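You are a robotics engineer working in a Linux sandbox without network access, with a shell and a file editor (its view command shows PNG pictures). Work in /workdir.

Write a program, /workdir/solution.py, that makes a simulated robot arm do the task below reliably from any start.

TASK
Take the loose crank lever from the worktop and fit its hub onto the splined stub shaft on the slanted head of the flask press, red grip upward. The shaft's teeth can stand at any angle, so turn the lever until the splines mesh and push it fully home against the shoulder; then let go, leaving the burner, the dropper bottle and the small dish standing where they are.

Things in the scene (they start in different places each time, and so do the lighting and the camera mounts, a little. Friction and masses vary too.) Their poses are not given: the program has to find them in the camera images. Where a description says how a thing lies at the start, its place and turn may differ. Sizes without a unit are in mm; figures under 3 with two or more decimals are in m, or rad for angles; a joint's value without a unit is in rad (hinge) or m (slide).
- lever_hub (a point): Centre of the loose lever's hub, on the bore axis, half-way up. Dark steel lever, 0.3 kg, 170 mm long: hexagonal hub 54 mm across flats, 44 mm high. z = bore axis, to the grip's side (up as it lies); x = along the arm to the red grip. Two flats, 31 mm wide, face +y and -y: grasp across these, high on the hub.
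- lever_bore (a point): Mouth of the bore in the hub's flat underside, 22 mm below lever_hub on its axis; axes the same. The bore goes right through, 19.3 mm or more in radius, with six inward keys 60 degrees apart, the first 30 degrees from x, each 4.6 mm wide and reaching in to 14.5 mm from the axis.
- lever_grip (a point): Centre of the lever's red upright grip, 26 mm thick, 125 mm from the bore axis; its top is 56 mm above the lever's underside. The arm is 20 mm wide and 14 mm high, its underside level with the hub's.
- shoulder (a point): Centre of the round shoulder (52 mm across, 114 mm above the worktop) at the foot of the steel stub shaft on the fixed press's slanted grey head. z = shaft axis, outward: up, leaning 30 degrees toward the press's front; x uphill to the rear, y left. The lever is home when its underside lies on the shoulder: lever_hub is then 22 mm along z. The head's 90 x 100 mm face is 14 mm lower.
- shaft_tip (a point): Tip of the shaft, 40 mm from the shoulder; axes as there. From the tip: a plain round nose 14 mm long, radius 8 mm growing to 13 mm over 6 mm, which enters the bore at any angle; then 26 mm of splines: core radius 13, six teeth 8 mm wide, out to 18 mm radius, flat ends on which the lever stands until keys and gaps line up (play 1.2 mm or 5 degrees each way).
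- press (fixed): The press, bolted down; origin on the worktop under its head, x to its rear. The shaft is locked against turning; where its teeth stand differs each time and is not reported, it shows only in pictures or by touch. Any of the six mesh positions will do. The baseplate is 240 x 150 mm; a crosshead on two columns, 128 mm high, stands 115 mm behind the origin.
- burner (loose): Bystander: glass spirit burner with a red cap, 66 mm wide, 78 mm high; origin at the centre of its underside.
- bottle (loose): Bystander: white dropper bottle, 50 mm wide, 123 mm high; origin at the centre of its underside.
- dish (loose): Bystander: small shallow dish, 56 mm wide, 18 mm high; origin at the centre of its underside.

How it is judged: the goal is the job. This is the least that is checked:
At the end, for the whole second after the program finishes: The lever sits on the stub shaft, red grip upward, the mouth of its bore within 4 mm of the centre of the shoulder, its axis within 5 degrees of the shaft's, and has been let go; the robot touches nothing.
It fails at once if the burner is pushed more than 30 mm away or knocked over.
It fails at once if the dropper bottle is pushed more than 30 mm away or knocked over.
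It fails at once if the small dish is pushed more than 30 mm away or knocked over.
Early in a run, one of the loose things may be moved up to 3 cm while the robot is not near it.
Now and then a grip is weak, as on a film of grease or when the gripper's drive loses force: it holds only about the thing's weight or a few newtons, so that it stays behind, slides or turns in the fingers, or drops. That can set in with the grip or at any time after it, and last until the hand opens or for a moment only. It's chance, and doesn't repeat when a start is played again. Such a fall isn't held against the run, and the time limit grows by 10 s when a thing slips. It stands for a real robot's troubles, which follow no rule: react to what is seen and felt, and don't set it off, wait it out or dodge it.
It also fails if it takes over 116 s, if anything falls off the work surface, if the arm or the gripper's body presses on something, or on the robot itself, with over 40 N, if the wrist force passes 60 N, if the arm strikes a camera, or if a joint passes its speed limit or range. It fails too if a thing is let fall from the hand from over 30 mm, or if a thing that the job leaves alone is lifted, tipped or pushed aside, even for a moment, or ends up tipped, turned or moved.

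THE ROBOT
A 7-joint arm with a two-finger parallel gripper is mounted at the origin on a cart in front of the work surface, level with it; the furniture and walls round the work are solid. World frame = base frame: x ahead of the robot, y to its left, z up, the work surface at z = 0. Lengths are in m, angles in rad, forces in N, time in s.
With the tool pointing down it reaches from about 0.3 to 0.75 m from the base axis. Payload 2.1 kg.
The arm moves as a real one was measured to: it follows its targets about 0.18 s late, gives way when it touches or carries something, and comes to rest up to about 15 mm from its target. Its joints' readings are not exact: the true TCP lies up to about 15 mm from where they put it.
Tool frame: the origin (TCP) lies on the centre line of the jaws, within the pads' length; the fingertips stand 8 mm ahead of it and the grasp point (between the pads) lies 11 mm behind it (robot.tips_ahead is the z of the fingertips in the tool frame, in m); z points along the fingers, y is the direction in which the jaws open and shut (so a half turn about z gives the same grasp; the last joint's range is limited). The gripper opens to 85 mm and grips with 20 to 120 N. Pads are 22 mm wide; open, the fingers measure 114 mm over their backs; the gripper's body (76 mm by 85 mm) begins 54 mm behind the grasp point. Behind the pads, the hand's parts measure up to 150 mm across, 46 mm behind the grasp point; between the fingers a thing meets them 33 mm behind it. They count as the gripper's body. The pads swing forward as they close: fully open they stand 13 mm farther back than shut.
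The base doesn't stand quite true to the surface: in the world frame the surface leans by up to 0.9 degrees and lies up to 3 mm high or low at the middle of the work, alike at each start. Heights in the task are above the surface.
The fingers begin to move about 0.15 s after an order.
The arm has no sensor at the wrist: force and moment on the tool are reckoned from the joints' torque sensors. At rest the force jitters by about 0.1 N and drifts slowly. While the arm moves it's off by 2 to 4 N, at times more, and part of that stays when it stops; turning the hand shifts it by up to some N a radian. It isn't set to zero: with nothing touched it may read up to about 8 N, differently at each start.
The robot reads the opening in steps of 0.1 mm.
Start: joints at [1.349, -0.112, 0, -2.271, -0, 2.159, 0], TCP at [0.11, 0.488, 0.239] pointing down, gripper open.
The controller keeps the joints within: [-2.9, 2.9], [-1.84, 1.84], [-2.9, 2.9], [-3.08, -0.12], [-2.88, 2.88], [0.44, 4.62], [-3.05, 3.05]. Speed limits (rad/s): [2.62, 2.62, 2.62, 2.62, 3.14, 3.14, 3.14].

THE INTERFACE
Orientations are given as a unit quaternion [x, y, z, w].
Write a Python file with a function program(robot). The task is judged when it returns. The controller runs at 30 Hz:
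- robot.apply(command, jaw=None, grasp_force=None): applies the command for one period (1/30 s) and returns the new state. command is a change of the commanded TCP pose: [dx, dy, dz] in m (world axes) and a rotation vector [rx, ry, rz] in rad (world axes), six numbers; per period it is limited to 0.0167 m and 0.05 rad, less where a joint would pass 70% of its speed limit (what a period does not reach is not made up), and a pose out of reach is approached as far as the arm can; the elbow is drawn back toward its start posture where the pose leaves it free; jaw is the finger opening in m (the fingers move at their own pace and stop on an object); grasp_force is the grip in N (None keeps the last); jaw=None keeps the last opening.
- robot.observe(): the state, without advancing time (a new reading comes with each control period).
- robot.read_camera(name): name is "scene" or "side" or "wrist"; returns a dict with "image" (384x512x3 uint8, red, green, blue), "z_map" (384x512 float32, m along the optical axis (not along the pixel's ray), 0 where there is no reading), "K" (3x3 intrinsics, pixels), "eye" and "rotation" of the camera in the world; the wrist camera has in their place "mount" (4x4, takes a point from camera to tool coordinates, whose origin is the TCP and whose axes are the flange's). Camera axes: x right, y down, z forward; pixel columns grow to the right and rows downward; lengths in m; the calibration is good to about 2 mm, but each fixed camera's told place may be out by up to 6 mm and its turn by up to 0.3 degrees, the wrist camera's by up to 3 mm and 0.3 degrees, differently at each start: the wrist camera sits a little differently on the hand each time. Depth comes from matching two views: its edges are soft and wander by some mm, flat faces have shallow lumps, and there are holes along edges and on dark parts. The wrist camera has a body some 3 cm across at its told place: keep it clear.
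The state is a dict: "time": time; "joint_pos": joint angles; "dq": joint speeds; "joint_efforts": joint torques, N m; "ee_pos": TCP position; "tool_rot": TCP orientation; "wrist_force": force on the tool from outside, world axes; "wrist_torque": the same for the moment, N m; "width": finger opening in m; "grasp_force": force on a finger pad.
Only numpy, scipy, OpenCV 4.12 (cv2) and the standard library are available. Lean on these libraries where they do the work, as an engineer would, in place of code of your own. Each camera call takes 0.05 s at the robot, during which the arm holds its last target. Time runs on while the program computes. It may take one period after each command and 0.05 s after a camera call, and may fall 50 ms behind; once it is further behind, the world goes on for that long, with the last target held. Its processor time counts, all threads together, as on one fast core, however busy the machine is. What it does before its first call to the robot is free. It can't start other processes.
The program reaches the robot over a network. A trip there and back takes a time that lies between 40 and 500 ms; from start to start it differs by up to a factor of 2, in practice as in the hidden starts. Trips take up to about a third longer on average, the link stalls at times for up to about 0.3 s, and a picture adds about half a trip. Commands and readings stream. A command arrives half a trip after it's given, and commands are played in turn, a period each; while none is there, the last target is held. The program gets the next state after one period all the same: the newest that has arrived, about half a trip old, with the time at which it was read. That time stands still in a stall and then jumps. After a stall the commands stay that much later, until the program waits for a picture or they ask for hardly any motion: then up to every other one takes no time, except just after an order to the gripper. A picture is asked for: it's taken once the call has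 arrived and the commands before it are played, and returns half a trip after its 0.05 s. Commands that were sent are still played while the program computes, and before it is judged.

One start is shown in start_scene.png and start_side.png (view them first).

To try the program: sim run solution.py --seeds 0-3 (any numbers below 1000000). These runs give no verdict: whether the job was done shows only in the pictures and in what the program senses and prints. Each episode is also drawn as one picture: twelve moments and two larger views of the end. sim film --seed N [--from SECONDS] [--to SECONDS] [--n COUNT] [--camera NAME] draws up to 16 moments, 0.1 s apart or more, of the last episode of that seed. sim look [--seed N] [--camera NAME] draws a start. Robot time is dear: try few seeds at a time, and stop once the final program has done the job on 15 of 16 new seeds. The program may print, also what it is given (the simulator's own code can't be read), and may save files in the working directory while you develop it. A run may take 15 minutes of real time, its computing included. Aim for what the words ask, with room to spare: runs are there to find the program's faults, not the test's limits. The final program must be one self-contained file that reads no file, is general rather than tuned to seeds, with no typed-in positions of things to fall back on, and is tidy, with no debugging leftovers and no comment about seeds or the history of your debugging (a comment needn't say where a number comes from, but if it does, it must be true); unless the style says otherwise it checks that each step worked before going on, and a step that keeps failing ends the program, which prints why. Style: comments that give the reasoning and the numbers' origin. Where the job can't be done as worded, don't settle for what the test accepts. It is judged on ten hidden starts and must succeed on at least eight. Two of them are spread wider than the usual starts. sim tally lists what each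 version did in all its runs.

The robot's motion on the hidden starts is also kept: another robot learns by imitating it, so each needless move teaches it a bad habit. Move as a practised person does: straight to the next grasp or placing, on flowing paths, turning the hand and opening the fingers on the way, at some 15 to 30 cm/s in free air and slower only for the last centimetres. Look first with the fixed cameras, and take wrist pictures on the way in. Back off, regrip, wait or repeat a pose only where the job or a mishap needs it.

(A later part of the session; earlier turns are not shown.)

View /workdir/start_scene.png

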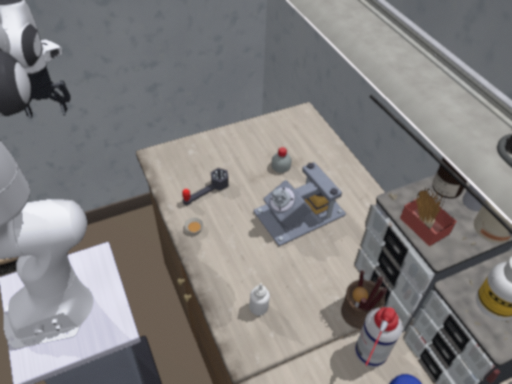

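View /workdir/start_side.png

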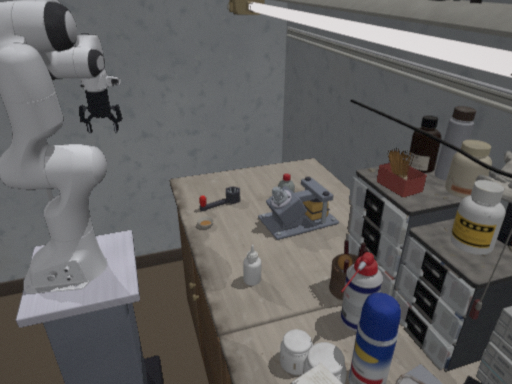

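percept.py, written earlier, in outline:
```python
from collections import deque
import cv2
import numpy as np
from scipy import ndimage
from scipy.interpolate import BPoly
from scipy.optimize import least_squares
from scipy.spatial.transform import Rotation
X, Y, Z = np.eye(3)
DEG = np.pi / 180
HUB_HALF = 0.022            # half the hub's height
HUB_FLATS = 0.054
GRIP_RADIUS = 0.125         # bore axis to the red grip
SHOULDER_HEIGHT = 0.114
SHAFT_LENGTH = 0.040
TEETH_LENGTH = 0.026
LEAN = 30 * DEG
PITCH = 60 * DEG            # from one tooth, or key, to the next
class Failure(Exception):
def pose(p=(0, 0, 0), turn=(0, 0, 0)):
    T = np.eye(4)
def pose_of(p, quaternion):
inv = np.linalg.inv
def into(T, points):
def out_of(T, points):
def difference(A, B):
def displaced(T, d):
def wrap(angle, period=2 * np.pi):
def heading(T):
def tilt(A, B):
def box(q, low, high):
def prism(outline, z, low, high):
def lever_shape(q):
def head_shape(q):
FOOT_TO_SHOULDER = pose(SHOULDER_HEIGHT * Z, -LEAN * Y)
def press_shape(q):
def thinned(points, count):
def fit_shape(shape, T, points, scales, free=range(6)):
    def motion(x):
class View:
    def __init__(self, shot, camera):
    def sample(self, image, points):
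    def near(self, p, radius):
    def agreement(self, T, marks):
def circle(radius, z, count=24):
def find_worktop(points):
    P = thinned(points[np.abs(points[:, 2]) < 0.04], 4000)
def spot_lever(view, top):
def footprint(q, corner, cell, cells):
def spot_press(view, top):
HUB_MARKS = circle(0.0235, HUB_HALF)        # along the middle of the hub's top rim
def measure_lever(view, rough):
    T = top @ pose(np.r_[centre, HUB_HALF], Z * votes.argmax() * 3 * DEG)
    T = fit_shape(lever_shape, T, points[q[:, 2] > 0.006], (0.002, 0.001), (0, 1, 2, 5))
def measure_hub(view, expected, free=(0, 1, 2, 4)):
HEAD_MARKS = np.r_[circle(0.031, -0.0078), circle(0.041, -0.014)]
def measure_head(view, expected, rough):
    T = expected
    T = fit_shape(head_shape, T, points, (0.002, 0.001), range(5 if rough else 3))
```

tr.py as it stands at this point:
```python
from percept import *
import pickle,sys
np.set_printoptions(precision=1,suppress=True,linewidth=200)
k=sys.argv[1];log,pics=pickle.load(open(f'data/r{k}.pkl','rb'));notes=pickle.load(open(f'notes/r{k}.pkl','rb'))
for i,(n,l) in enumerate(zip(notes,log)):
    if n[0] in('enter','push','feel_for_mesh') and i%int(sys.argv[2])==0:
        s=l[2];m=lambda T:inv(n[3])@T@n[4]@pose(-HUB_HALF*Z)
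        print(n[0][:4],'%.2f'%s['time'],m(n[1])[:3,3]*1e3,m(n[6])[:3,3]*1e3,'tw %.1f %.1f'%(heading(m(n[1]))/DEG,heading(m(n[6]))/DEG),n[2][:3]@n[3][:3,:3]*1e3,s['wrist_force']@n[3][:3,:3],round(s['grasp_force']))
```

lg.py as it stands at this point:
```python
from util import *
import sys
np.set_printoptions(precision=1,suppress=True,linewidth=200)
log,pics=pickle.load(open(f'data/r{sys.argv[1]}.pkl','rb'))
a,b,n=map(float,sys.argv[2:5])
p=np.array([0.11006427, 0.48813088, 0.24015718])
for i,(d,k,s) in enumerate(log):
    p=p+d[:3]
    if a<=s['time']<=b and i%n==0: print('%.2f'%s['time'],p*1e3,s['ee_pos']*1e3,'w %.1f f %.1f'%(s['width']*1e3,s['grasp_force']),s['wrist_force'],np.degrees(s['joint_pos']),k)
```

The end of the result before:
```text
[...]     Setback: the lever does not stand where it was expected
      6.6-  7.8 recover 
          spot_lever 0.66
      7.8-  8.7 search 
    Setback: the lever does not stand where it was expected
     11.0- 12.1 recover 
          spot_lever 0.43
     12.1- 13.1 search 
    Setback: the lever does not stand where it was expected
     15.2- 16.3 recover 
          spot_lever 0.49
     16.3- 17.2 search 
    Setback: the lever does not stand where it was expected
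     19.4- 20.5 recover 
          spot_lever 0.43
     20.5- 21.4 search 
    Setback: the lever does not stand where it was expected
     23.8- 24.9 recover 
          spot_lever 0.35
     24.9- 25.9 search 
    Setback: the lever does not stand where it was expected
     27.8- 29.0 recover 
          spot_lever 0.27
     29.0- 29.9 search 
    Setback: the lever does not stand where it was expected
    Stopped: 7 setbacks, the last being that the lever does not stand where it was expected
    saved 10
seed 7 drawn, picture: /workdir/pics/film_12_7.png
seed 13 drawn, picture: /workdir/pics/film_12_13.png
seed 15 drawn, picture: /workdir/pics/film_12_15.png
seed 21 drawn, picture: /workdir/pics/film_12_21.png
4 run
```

```bash
cd /workdir; cat > sc.py <<'E'
from percept import *
import pickle
ims=[]
for k in (7,10):
    c=pickle.load(open(f'data/r{k}.pkl','rb'))[1][0][1];v=View(c,pose_of(c['eye'],c['rotation']));top=find_worktop(v.near(.55*X,.45))
    L,s=spot_lever(v,top);im=cv2.resize(c['image'][:,:,::-1],None,fx=2,fy=2,interpolation=2)
    q=into(v.camera,out_of(L,np.array([[0,0,0],[.125,0,.016]])))@v.K.T;q=(q[:,:2]/q[:,2:]*2).astype(int);cv2.line(im,q[0],q[1],(0,255,0),2);ims.append(im)
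cv2.imwrite('t.png',np.hstack(ims))
E
python3 sc.py; python3 tr.py 8 4;python3 tr.py 9 5; python3 lg.py 8 4.5 8 2 | cut -c1-100;  python3 lg.py 9 4.5 9 3 | cut -c1-100
```

View /workdir/t.png

```text
ente 10.26 [52.9 36.8 87.3] [44.  33.  78.7] tw 164.5 167.0 [-4.7 -4.1  1. ] [ 0.5  8.5 -2.2] 88
ente 10.38 [48.7 33.9 86.6] [44.  32.9 78.7] tw 163.4 167.0 [-3.5 -3.8  0.8] [ 0.2  8.7 -2.1] 88
ente 10.53 [38.  26.5 84.7] [44.  32.8 78.6] tw 161.5 167.0 [-0.5 -3.1 -0. ] [ 0.1  8.6 -2.1] 88
ente 10.68 [23.1 16.1 80.9] [43.9 32.9 78.7] tw 159.2 167.0 [ 3.9 -2.1 -1.1] [ 0.3  8.1 -2.2] 88
ente 10.82 [10.  7. 75.] [43.9 32.8 78.6] tw 157.0 166.8 [ 7.8 -1.1 -2. ] [ 0.7  9.4 -2.1] 88
ente 10.88 [ 2.2  1.5 67.6] [43.3 31.6 77.8] tw 155.1 166.3 [10.7 -0.5 -2.7] [ 1.   9.5 -2.2] 88
ente 11.09 [ 0.1  0.1 61.8] [37.8 24.4 74.1] tw 154.0 164.5 [12.2 -0.1 -3.1] [ 0.4  9.3 -2.1] 88
ente 11.19 [ 0.  0. 60.] [33.3 19.8 72.1] tw 153.8 163.6 [12.6 -0.  -3.2] [ 1.1  9.6 -1.1] 88
push 11.37 [-0. -0. 57.] [23.5 10.8 66.7] tw 153.8 160.9 [12.6  0.  -3.2] [ 1.2  8.9 -1.6] 88
push 11.49 [-0. -0. 53.] [15.1  4.  60.7] tw 153.8 158.8 [12.6  0.  -3.2] [-0.8  7.8 -1.7] 88
push 11.62 [-0. -0. 49.] [ 8.7 -0.5 55.2] tw 153.8 157.0 [12.6  0.  -3.2] [ 0.5  8.3 -2.1] 88
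push 11.73 [-0. -0. 45.] [ 6.5 -1.8 53. ] tw 153.8 156.1 [10.9  0.1 -3.2] [ 0.2  8.4 -1.6] 88
push 11.88 [-0. -0. 44.] [ 6.6 -1.8 52.3] tw 153.8 155.7 [ 9.3  0.5 -3.2] [ 1.2  7.9 -1.2] 88
push 12.01 [-0. -0. 44.] [ 7.2 -1.5 51.4] tw 153.8 155.4 [ 8.1  0.7 -3.2] [ 0.7  7.9 -1.4] 88
push 12.17 [-0. -0. 44.] [ 7.  -1.3 47.9] tw 153.8 155.2 [ 7.2  0.7 -3.2] [ 0.6  8.1 -0.1] 88
push 12.28 [-0. -0. 44.] [ 6.3 -1.  44.2] tw 153.8 154.9 [ 6.6  0.7 -3.2] [ 1.   7.8 -0.8] 88
push 12.42 [-0. -0. 44.] [ 5.1 -0.7 40. ] tw 153.8 154.3 [ 6.2  0.7 -3.2] [ 0.5  7.9 -0.9] 88
push 12.55 [-0. -0. 44.] [ 3.4 -0.7 37.6] tw 153.8 153.9 [ 6.2  0.7 -3.2] [ 0.6  7.9 -1.3] 88
push 12.70 [-0. -0. 41.] [ 2.4 -0.6 37. ] tw 153.8 153.6 [ 6.2  0.7 -3.2] [ 1.   7.8 -1.7] 88
push 12.81 [-0. -0. 37.] [ 1.9 -0.6 36.9] tw 153.8 153.5 [ 6.2  0.7 -3.2] [ 1.   7.5 -0.7] 88
push 12.96 [-0. -0. 33.] [ 1.4 -0.6 36.7] tw 153.8 153.3 [ 6.2  0.7 -3.2] [1.4 7.8 0.2] 88
push 13.08 [-0. -0. 29.] [ 1.1 -0.6 36.6] tw 153.8 153.1 [ 6.2  0.7 -3.2] [1.2 7.9 0.1] 88
push 13.19 [-0. -0. 25.] [ 1.1 -0.4 36.5] tw 153.8 153.0 [ 6.2  0.7 -3.2] [0.9 7.2 0. ] 88
push 13.34 [-0. -0. 21.] [ 1.2 -0.3 35.4] tw 153.8 152.8 [ 6.2  0.7 -3.2] [ 1.7  7.9 -1.3] 88
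push 13.46 [-0. -0. 17.] [ 1.  -0.3 32.9] tw 153.8 152.6 [ 6.2  0.7 -3.2] [ 0.4  8.1 -0.5] 88
push 13.51 [-0. -0. 13.] [ 0.4 -0.4 30.5] tw 153.8 152.5 [ 6.2  0.7 -3.2] [ 1.   7.4 -0.8] 88
push 13.76 [-0. -0.  9.] [-0.7 -0.7 23.8] tw 153.8 152.1 [ 6.2  0.7 -3.2] [ 1.3  8.3 -1.2] 88
push 13.89 [-0. -0.  5.] [-0.6 -0.8 20.3] tw 153.8 152.0 [ 6.2  0.7 -3.2] [ 1.2  8.  -0.8] 88
push 14.00 [-0. -0.  1.] [-0.6 -0.9 18. ] tw 153.8 151.9 [ 6.2  0.7 -3.2] [ 1.2  8.2 -0.6] 88
push 14.12 [-0. -0. -3.] [-0.6 -1.  16.2] tw 153.8 151.9 [ 6.2  0.7 -3.2] [ 2.   7.9 -0.4] 88
push 14.25 [-0. -0. -7.] [-0.5 -1.2 14.1] tw 153.8 151.8 [ 6.2  0.7 -3.2] [ 2.2  9.  -0.7] 88
push 14.36 [ -0.   -0.  -10.5] [-0.4 -1.3 11.5] tw 153.8 151.8 [ 6.2  0.7 -3.2] [ 2.  10.5 -0.8] 88
push 14.54 [ -0.   -0.  -13.7] [-0.4 -1.4  7. ] tw 153.8 151.7 [ 6.2  0.7 -3.2] [ 2.4  9.7 -1.7] 88
push 14.68 [ -0.    0.  -17.6] [-0.3 -1.4  3.1] tw 153.8 151.7 [ 6.2  0.7 -3.2] [ 2.6  9.2 -1.8] 88
push 14.82 [ -0.    0.  -17.6] [ 0.  -1.4 -0.1] tw 153.8 151.7 [ 6.2  0.7 -3.2] [-0.6  5.5 17.5] 90
push 14.95 [ -0.    0.  -17.6] [-0.  -1.4 -0.1] tw 153.8 151.7 [ 6.2  0.7 -3.2] [-1.5  5.1 21.7] 90
push 15.09 [ -0.    0.  -17.6] [ 0.  -1.4 -0. ] tw 153.8 151.6 [ 6.2  0.7 -3.2] [-1.6  4.5 25.9] 91
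ente 10.31 [65.2 32.7 83.9] [62.4 31.6 78.3] tw 165.1 165.2 [ 2.7 -1.4  2.4] [-0.3 -2.9 -1.1] 93
ente 10.48 [60.2 30.3 83.6] [62.5 31.3 78.3] tw 167.2 165.1 [ 3.4 -1.3  2. ] [-0.3 -3.  -1.7] 93
ente 10.64 [44.3 22.2 82. ] [62.5 31.4 78.3] tw 171.3 165.1 [ 5.6 -1.   0.8] [-0.3 -3.1 -1.7] 93
ente 10.81 [23.2 11.4 78.1] [62.4 31.4 78.2] tw 176.2 165.1 [ 8.5 -0.6 -0.9] [-0.9 -3.2 -1.9] 93
ente 10.94 [ 6.8  3.1 71. ] [62.1 32.6 78.3] tw -179.4 165.3 [10.9 -0.2 -2.3] [-0.4 -4.  -1.3] 93
ente 11.15 [ 0.4  0.2 62.9] [58.  30.8 76.3] tw -176.5 167.5 [12.2 -0.1 -3. ] [ 1.4 -3.2 -1.6] 93
ente 11.27 [ 0.  0. 60.] [49.6 25.4 72.1] tw -176.0 170.1 [12.6 -0.  -3.2] [ 0.1 -3.4 -1.6] 93
push 11.44 [ 0.  0. 56.] [30.8 13.9 63.9] tw -176.0 174.4 [12.6  0.  -3.2] [ 0.9 -2.8 -1.9] 93
push 11.59 [ 0.  0. 51.] [20.5  7.9 59.8] tw -176.0 177.3 [12.6  0.  -3.2] [ 1.3 -3.2 -1.3] 93
push 11.82 [-0.  0. 46.] [ 8.7  2.2 55.1] tw -176.0 -179.0 [11.3 -0.4 -3.2] [ 1.1 -2.6 -2.6] 93
push 11.93 [-0.  0. 44.] [ 7.4  1.9 54. ] tw -176.0 -178.2 [ 8.9 -1.2 -3.2] [ 0.8 -2.9 -1.5] 93
push 12.15 [-0.  0. 44.] [ 5.2  1.8 51.6] tw -176.0 -177.8 [ 8.  -1.7 -3.2] [ 0.5 -3.7 -1.1] 93
push 12.32 [-0.  0. 44.] [ 3.4  1.1 47.2] tw -176.0 -177.6 [ 8.1 -1.8 -3.2] [ 0.8 -2.5 -0.8] 93
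push 12.44 [-0.  0. 42.] [ 2.2  0.8 43.5] tw -176.0 -177.4 [ 8.2 -1.9 -3.2] [ 0.7 -3.  -1.6] 93
push 12.65 [-0.  0. 37.] [-0.1  0.3 38.4] tw -176.0 -176.7 [ 8.2 -1.9 -3.2] [ 0.6 -3.1 -1.8] 93
push 12.78 [-0.  0. 32.] [-0.3  0.1 37.7] tw -176.0 -176.4 [ 8.2 -1.9 -3.2] [ 0.7 -3.2 -2.4] 93
push 12.97 [ 0.  0. 27.] [ 0.2  0.2 37.6] tw -176.0 -176.2 [ 8.2 -1.9 -3.2] [ 0.4 -3.1 -1.5] 93
push 13.14 [ 0.  0. 22.] [ 0.6  0.3 37.1] tw -176.0 -176.1 [ 8.2 -1.9 -3.2] [ 0.2 -2.7 -1.3] 93
push 13.30 [-0.  0. 17.] [ 0.   0.1 34.1] tw -176.0 -176.0 [ 8.2 -1.9 -3.2] [ 0.  -3.1 -2.3] 93
push 13.47 [-0.  0. 12.] [-1.  -0.3 28.5] tw -176.0 -176.0 [ 8.2 -1.9 -3.2] [ 0.8 -1.2 -1.3] 93
push 13.63 [-0.  0.  7.] [-1.1 -0.3 24.5] tw -176.0 -176.0 [ 8.2 -1.9 -3.2] [ 0.8 -3.  -0.7] 93
push 13.81 [-0.  0.  2.] [-1.  -0.4 20.3] tw -176.0 -176.0 [ 8.2 -1.9 -3.2] [ 1.9 -3.  -1.7] 93
push 13.98 [-0.  0. -3.] [-0.9 -0.3 16.6] tw -176.0 -176.0 [ 8.2 -1.9 -3.2] [ 1.1 -2.3 -1.4] 93
push 14.13 [-0.  0. -8.] [-0.9 -0.3 11.5] tw -176.0 -176.0 [ 8.2 -1.9 -3.2] [ 0.7 -2.2 -1.6] 93
push 14.31 [ -0.   0. -13.] [-0.8 -0.3  6.1] tw -176.0 -175.9 [ 8.2 -1.9 -3.2] [ 1.1 -3.1 -0.5] 93
push 14.49 [  0.    0.  -17.6] [-0.8 -0.3  2.3] tw -176.0 -175.9 [ 8.2 -1.9 -3.2] [ 3.1 -3.2 15.6] 95
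push 14.63 [  0.    0.  -17.6] [-0.5 -0.2  0.1] tw -176.0 -175.9 [ 8.2 -1.9 -3.2] [-0.1 -2.6  6.8] 94
push 14.79 [  0.    0.  -17.6] [-0.5 -0.3  0.1] tw -176.0 -175.9 [ 8.2 -1.9 -3.2] [ 0.4 -2.7  8.9] 94
4.74 [588.5 288.5  93.5] [584.  287.6  93.9] w 84.9 f 0.0 [0.2 7.9 1.2] [ 35.9  41.1 -11.1 -82.5   3
4.81 [588.2 287.5  93.2] [583.9 287.8  93.9] w 84.9 f 0.0 [0.5 7.7 1.2] [ 35.9  41.1 -11.1 -82.5   3
4.87 [586.9 285.6  92.6] [583.9 287.8  93.9] w 84.9 f 0.0 [0.7 8.1 1.2] [ 35.9  41.1 -11.1 -82.5   3
4.93 [584.7 282.7  91.3] [583.8 288.   93.9] w 84.9 f 0.0 [0.8 8.  1.3] [ 36.   41.1 -11.  -82.5   3
5.02 [581.8 279.   89.1] [583.8 288.   93.9] w 84.9 f 0.0 [0.8 8.  1.3] [ 35.9  41.1 -11.  -82.5   3
5.07 [578.4 274.9  85.9] [583.8 288.   93.9] w 84.9 f 0.0 [0.7 8.  1.2] [ 35.9  41.1 -11.  -82.5   3
5.13 [575.1 271.1  81.6] [583.8 288.   93.9] w 84.9 f 0.0 [0.8 7.9 1.4] [ 36.   41.1 -11.  -82.5   3
5.20 [572.3 267.8  76.5] [583.8 288.   93.8] w 84.9 f 0.0 [0.8 7.9 1.4] [ 35.9  41.1 -11.  -82.5   3
5.27 [570.  265.1  70.9] [583.7 288.1  93.7] w 84.9 f 0.0 [0.1 8.1 1.6] [ 35.8  41.1 -10.9 -82.5   3
5.34 [568.2 262.9  64.9] [583.9 287.6  93.6] w 84.9 f 0.0 [0.3 8.5 1.9] [ 35.7  41.1 -10.7 -82.5   3
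5.41 [566.8 261.4  58.6] [584.4 286.9  93.4] w 84.9 f 0.0 [0.3 8.  1.5] [ 35.5  41.1 -10.5 -82.5   3
5.48 [565.8 260.3  52.3] [585.5 285.6  92.8] w 84.9 f 0.0 [0.9 8.9 1.8] [ 35.2  41.1 -10.3 -82.6   3
5.55 [564.9 259.7  46.6] [585.9 283.6  90.7] w 84.9 f 0.0 [1.6 8.3 3.1] [ 35.   41.  -10.1 -83.    2
5.62 [564.2 259.4  41.7] [585.2 280.4  86.7] w 84.9 f 0.0 [1.6 9.2 3.1] [ 34.7  40.9  -9.9 -83.8   2
5.69 [563.6 259.4  38. ] [583.6 277.   81.9] w 84.9 f 0.0 [1.8 8.8 3. ] [ 34.5  40.7  -9.7 -84.9   2
5.76 [563.1 259.4  35.4] [581.5 273.7  76.5] w 84.9 f 0.0 [2.1 9.5 2.1] [ 34.3  40.5  -9.5 -86.1   1
5.81 [562.5 259.3  33.8] [579.8 271.5  72.4] w 84.9 f 0.0 [1.7 8.7 3.1] [ 34.1  40.4  -9.3 -87.    1
5.88 [561.9 259.2  33.1] [577.6 269.   67. ] w 84.9 f 0.0 [1.3 8.8 2.6] [ 33.9  40.3  -9.1 -88.    1
5.94 [561.3 259.   33. ] [575.6 267.   61.5] w 84.9 f 0.0 [0.8 9.  2. ] [ 33.7  40.2  -8.9 -88.9   1
6.01 [560.6 258.7  33.1] [573.4 265.4  56. ] w 84.9 f 0.0 [2.1 8.6 2.8] [ 33.6  40.2  -8.7 -89.8   1
6.08 [560.6 258.8  33.1] [571.3 264.2  51. ] w 84.9 f 0.0 [0.3 8.8 2.8] [ 33.4  40.2  -8.5 -90.6   1
6.14 [560.6 258.9  33. ] [569.2 263.3  46.5] w 84.9 f 0.0 [0.9 8.3 2.7] [ 33.3  40.2  -8.3 -91.3   0
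6.21 [560.7 259.   33. ] [567.4 262.7  42.9] w 84.9 f 0.0 [1.6 9.1 3.9] [ 33.1  40.2  -8.  -91.9   0
6.28 [560.7 259.1  33. ] [566.  262.4  40.1] w 84.9 f 0.0 [1.1 8.6 3. ] [ 33.   40.2  -7.8 -92.3   0
6.30 [560.7 259.1  33. ] [565.5 262.3  39.2] w 84.9 f 0.0 [2.  8.1 2.8] [ 32.9  40.2  -7.8 -92.4   0
6.37 [560.7 259.1  33. ] [564.5 262.3  37.3] w 84.9 f 0.0 [1.5 7.9 2.8] [ 32.8  40.2  -7.6 -92.7   0
6.48 [560.7 259.2  33. ] [563.6 262.2  35.3] w 84.9 f 0.0 [1.9 8.1 2.7] [ 32.6  40.2  -7.3 -93.    0
6.55 [560.7 259.2  33. ] [563.3 262.2  34.6] w 84.9 f 0.0 [2.5 7.9 2.4] [ 32.5  40.2  -7.1 -93.1   0
6.60 [560.7 259.2  33. ] [563.3 262.2  34.4] w 83.6 f 0.0 [1.5 8.6 1.9] [ 32.4  40.2  -7.  -93.2   0
6.67 [560.7 259.2  33. ] [563.2 262.2  34.2] w 75.1 f 0.0 [1.3 8.1 1.9] [ 32.3  40.2  -6.9 -93.2   0
6.73 [560.7 259.2  33. ] [563.3 262.3  34.1] w 65.9 f 0.0 [1.2 8.3 1.7] [ 32.2  40.2  -6.8 -93.2   0
6.78 [560.7 259.2  33. ] [563.8 261.9  34.2] w 58.6 f 1.3 [1.8 6.9 4.1] [ 32.1  40.2  -6.7 -93.2  -0
6.78 [560.7 259.2  33. ] [563.8 261.9  34.2] w 58.6 f 1.3 [1.8 6.9 4.1] [ 32.1  40.2  -6.7 -93.2  -0
6.94 [560.7 259.2  33. ] [564.5 262.8  36.1] w 52.4 f 87.9 [ 1.5  9.2 -1.8] [ 31.9  40.   -6.4 -93.2
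7.01 [560.7 259.2  33. ] [563.6 262.7  35.1] w 52.4 f 88.0 [1.1 7.4 1. ] [ 31.8  40.   -6.3 -93.4  -
7.08 [560.1 258.5  32.5] [563.6 262.7  35. ] w 52.4 f 88.4 [2.3 8.4 5. ] [ 31.8  40.   -6.2 -93.4  -
7.14 [559.7 257.8  34.1] [563.6 262.7  35. ] w 52.4 f 88.4 [2.2 7.8 5.1] [ 31.7  40.   -6.1 -93.4  -
7.18 [559.3 257.3  38.8] [563.6 262.8  35. ] w 52.4 f 88.4 [2.  7.8 4.8] [ 31.7  40.   -6.1 -93.4  -
7.25 [559.  256.9  46.9] [563.6 262.7  35. ] w 52.4 f 88.4 [1.8 7.7 5. ] [ 31.6  40.   -6.  -93.4  -
7.35 [558.8 256.5  58.1] [563.6 262.8  35. ] w 52.4 f 88.4 [1.8 7.8 5. ] [ 31.5  40.   -5.9 -93.4  -
7.41 [558.5 256.1  71.6] [563.6 262.7  35. ] w 52.4 f 88.4 [1.8 7.8 5. ] [ 31.4  40.   -5.8 -93.4  -
7.47 [558.1 255.6  86.1] [563.6 262.7  34.9] w 52.4 f 88.4 [1.9 7.9 5.1] [ 31.4  40.   -5.8 -93.4  -
7.53 [557.6 254.7 100.6] [563.6 262.7  35. ] w 52.4 f 88.4 [1.8 7.8 5.2] [ 31.3  40.   -5.7 -93.4  -
7.59 [556.9 253.5 115.2] [563.6 262.7  34.9] w 52.4 f 88.4 [1.8 8.  5.2] [ 31.2  40.   -5.6 -93.4  -
7.66 [555.8 251.6 129.7] [563.6 262.7  35. ] w 52.4 f 88.4 [1.9 8.2 4.4] [ 31.2  40.   -5.5 -93.4  -
7.76 [554.1 248.9 144. ] [563.7 262.6  35.2] w 52.4 f 88.0 [2.2 8.2 0.3] [ 31.   40.   -5.4 -93.4  -
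7.82 [551.7 244.9 158. ] [563.8 262.6  35.5] w 52.4 f 87.8 [ 1.5  9.1 -1.7] [ 31.   39.9  -5.3 -93.4
7.88 [548.3 239.3 171.3] [564.5 262.5  37.4] w 52.4 f 87.8 [ 0.8  8.2 -3.7] [ 30.9  39.7  -5.2 -93.4
7.91 [543.9 232.  183.4] [564.8 262.4  38.9] w 52.4 f 87.8 [ 0.2  7.9 -4.1] [ 30.8  39.6  -5.2 -93.5
7.97 [538.6 223.1 194.2] [565.4 262.3  44.3] w 52.4 f 87.8 [ 0.3  7.9 -5.4] [ 30.8  39.   -5.2 -93.5
4.57 [471.9 256.8  95.1] [467.5 251.   94.8] w 84.9 f 0.0 [-1.2 -4.2  0. ] [  37.1   19.1  -12.7 -11
4.70 [470.2 259.6  92.8] [467.5 251.1  94.8] w 84.9 f 0.0 [-1.1 -4.3  0.1] [  37.1   19.1  -12.7 -11
4.81 [467.1 263.1  87.4] [467.5 251.2  94.8] w 84.9 f 0.0 [-0.9 -4.1 -0.1] [  37.1   19.1  -12.7 -11
4.86 [464.3 266.3  79.1] [467.5 251.1  94.8] w 84.9 f 0.0 [-0.8 -4.  -0.1] [  37.1   19.1  -12.7 -11
4.96 [462.4 268.5  69.7] [467.5 251.3  94.8] w 84.9 f 0.0 [-0.8 -4.1  0.3] [  37.1   19.1  -12.7 -11
5.10 [461.3 269.6  59.9] [467.2 253.   95. ] w 84.9 f 0.0 [ 0.2 -4.8  1.7] [  36.6   19.1  -12.1 -11
5.18 [460.9 270.2  50.5] [466.4 255.3  94.8] w 84.9 f 0.0 [ 1.9 -5.4  0.2] [  36.3   19.1  -11.6 -11
5.27 [460.9 270.3  42.3] [465.  258.9  94. ] w 84.9 f 0.0 [ 1.2 -4.7  0.8] [  36.1   19.2  -11.  -11
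5.41 [461.  270.1  36.1] [462.3 265.6  88.4] w 84.9 f 0.0 [ 1.2 -3.8  2. ] [  35.8   19.8   -9.8 -11
5.51 [461.1 269.7  32.3] [460.4 269.3  80.6] w 84.9 f 0.0 [ 0.8 -3.3  2.7] [  35.6   20.6   -8.9 -11
5.59 [461.1 269.4  30.4] [459.1 271.2  72.4] w 84.9 f 0.0 [-0.  -3.5  2. ] [  35.3   21.5   -8.3 -11
5.67 [461.  269.   30.1] [458.4 272.2  63.6] w 84.9 f 0.0 [ 0.5 -3.4  1.9] [  35.1   22.5   -7.8 -11
5.74 [461.  269.1  30.1] [458.1 272.4  56.6] w 84.9 f 0.0 [ 0.6 -3.   1.8] [  34.8   23.3   -7.4 -11
5.84 [461.  269.2  30. ] [458.  272.   47.1] w 84.9 f 0.0 [ 0.3 -3.6  1.7] [  34.4   24.3   -6.8 -11
5.98 [461.  269.4  30. ] [458.  270.9  37.3] w 84.9 f 0.0 [ 1.  -2.6  1.3] [  33.8   25.4   -6.2 -11
6.08 [461.  269.5  30. ] [458.1 270.3  33.7] w 84.9 f 0.0 [-0.  -3.2  2. ] [  33.3   25.8   -5.8 -11
6.18 [461.1 269.5  30. ] [458.4 269.9  32.4] w 84.9 f 0.0 [ 0.  -2.1  2.1] [  32.9   26.    -5.4 -11
6.31 [461.1 269.5  30. ] [458.6 269.7  32.3] w 76.1 f 0.0 [ 0.3 -2.2  2.7] [  32.5   26.    -4.9 -11
6.41 [461.1 269.5  30. ] [458.6 269.8  32.2] w 62.3 f 0.0 [ 0.7 -2.2  1.7] [  32.1   26.    -4.6 -11
6.48 [461.1 269.5  30. ] [459.  269.9  33. ] w 52.6 f 87.2 [-0.7 -2.5 -0.8] [  31.9   25.9   -4.4 -1
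6.57 [460.8 269.3  29.8] [460.  270.   33.7] w 52.6 f 87.0 [ 0.9 -3.3 -2.8] [  31.6   25.8   -4.1 -1
6.57 [460.1 269.1  32.5] [460.  270.   33.7] w 52.6 f 87.0 [ 0.9 -3.3 -2.8] [  31.6   25.8   -4.1 -1
6.57 [459.6 268.9  43.1] [460.  270.   33.7] w 52.6 f 87.0 [ 0.9 -3.3 -2.8] [  31.6   25.8   -4.1 -1
6.88 [459.3 268.8  62.6] [459.7 269.9  32.8] w 52.6 f 87.9 [ 0.4 -2.6  5.2] [  30.8   25.9   -3.3 -1
6.99 [459.3 268.5  88.1] [459.7 269.8  32.8] w 52.6 f 87.9 [ 0.6 -2.9  5.3] [  30.6   25.9   -3.1 -1
7.11 [459.7 267.7 114.8] [459.6 269.9  32.8] w 52.6 f 87.9 [ 0.8 -3.   5.4] [  30.5   25.9   -3.1 -1
7.21 [460.7 266.  141.5] [459.6 269.9  32.8] w 52.6 f 87.9 [ 0.7 -3.5  5.6] [  30.4   25.9   -2.9 -1
7.31 [462.8 262.8 168. ] [459.6 269.9  32.8] w 52.6 f 87.9 [ 0.6 -3.5  4.8] [  30.2   25.9   -2.7 -1
7.40 [466.8 256.8 193.8] [459.5 270.   32.9] w 52.6 f 87.7 [ 0.3 -3.4  1.9] [  30.    25.9   -2.5 -1
7.48 [473.6 246.7 217.6] [459.5 270.1  33.1] w 52.6 f 87.1 [ 0.1 -3.4 -2.6] [  29.8   25.8   -2.3 -1
7.58 [483.8 231.5 237.3] [460.1 270.4  36. ] w 52.6 f 87.1 [ 0.8 -3.5 -5.4] [  29.7   25.5   -2.1 -1
7.67 [496.8 212.1 251. ] [460.1 270.5  46.2] w 52.6 f 87.1 [ 0.3 -3.1 -6.6] [  29.5   24.4   -2.  -1
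7.80 [511.2 190.4 259.4] [460.9 271.   74.3] w 52.6 f 87.1 [-0.2 -2.4 -5.4] [  29.3   21.4   -2.  -1
7.83 [525.9 168.1 264. ] [461.4 271.1  83.8] w 52.6 f 87.1 [ 0.4 -3.5 -5. ] [  29.3   20.4   -2.  -1
7.92 [540.8 145.6 266.5] [462.7 270.8 109.4] w 52.6 f 87.0 [ 0.5 -3.3 -4.2] [  29.    17.8   -2.  -1
8.08 [555.7 122.5 267. ] [465.5 266.2 160.5] w 52.4 f 79.4 [ 0.3 -2.5 -3.3] [  28.2   13.1   -2.  -1
8.21 [570.6  99.8 265.8] [470.8 257.7 193.7] w 52.1 f 92.9 [-0.8 -1.6 -3.6] [  27.3   10.2   -2.  -1
8.28 [585.4  77.3 263.6] [476.3 249.4 210.9] w 52.1 f 93.0 [ 0.1 -1.3 -3.2] [  26.7    8.8   -2.3 -1
8.38 [600.   54.9 260.8] [485.7 235.4 228.4] w 52.1 f 93.0 [-1.2 -2.2 -3.4] [  25.8    7.2   -2.8 -1
8.51 [613.4  34.3 257.9] [502.7 207.8 246. ] w 52.1 f 93.0 [-0.2 -2.1 -2.6] [  24.2    5.6   -4.  -1
8.61 [624.   17.7 255.3] [516.3 184.1 253.7] w 52.1 f 93.0 [-0.8 -2.4 -2.2] [  22.8    4.9   -5.  -1
8.71 [631.4   6.1 253.4] [532.8 161.  258.4] w 52.1 f 93.0 [-0.5 -1.9 -2.3] [  21.5    4.6   -6.  -1
8.78 [635.6  -0.6 252.4] [544.6 146.  260.3] w 52.1 f 93.0 [ 1.4 -2.9 -2.1] [  20.5    4.5   -6.6 -1
8.91 [636.8  -3.2 252.4] [566.6 115.9 260.8] w 52.1 f 93.0 [ 0.1 -1.9 -2.1] [  18.7    4.5   -7.8 -1
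8.97 [636.6  -3.5 252.6] [575.2 102.7 260. ] w 52.1 f 93.0 [ 0.8 -2.5 -2. ] [  17.9    4.5   -8.3 -1
```

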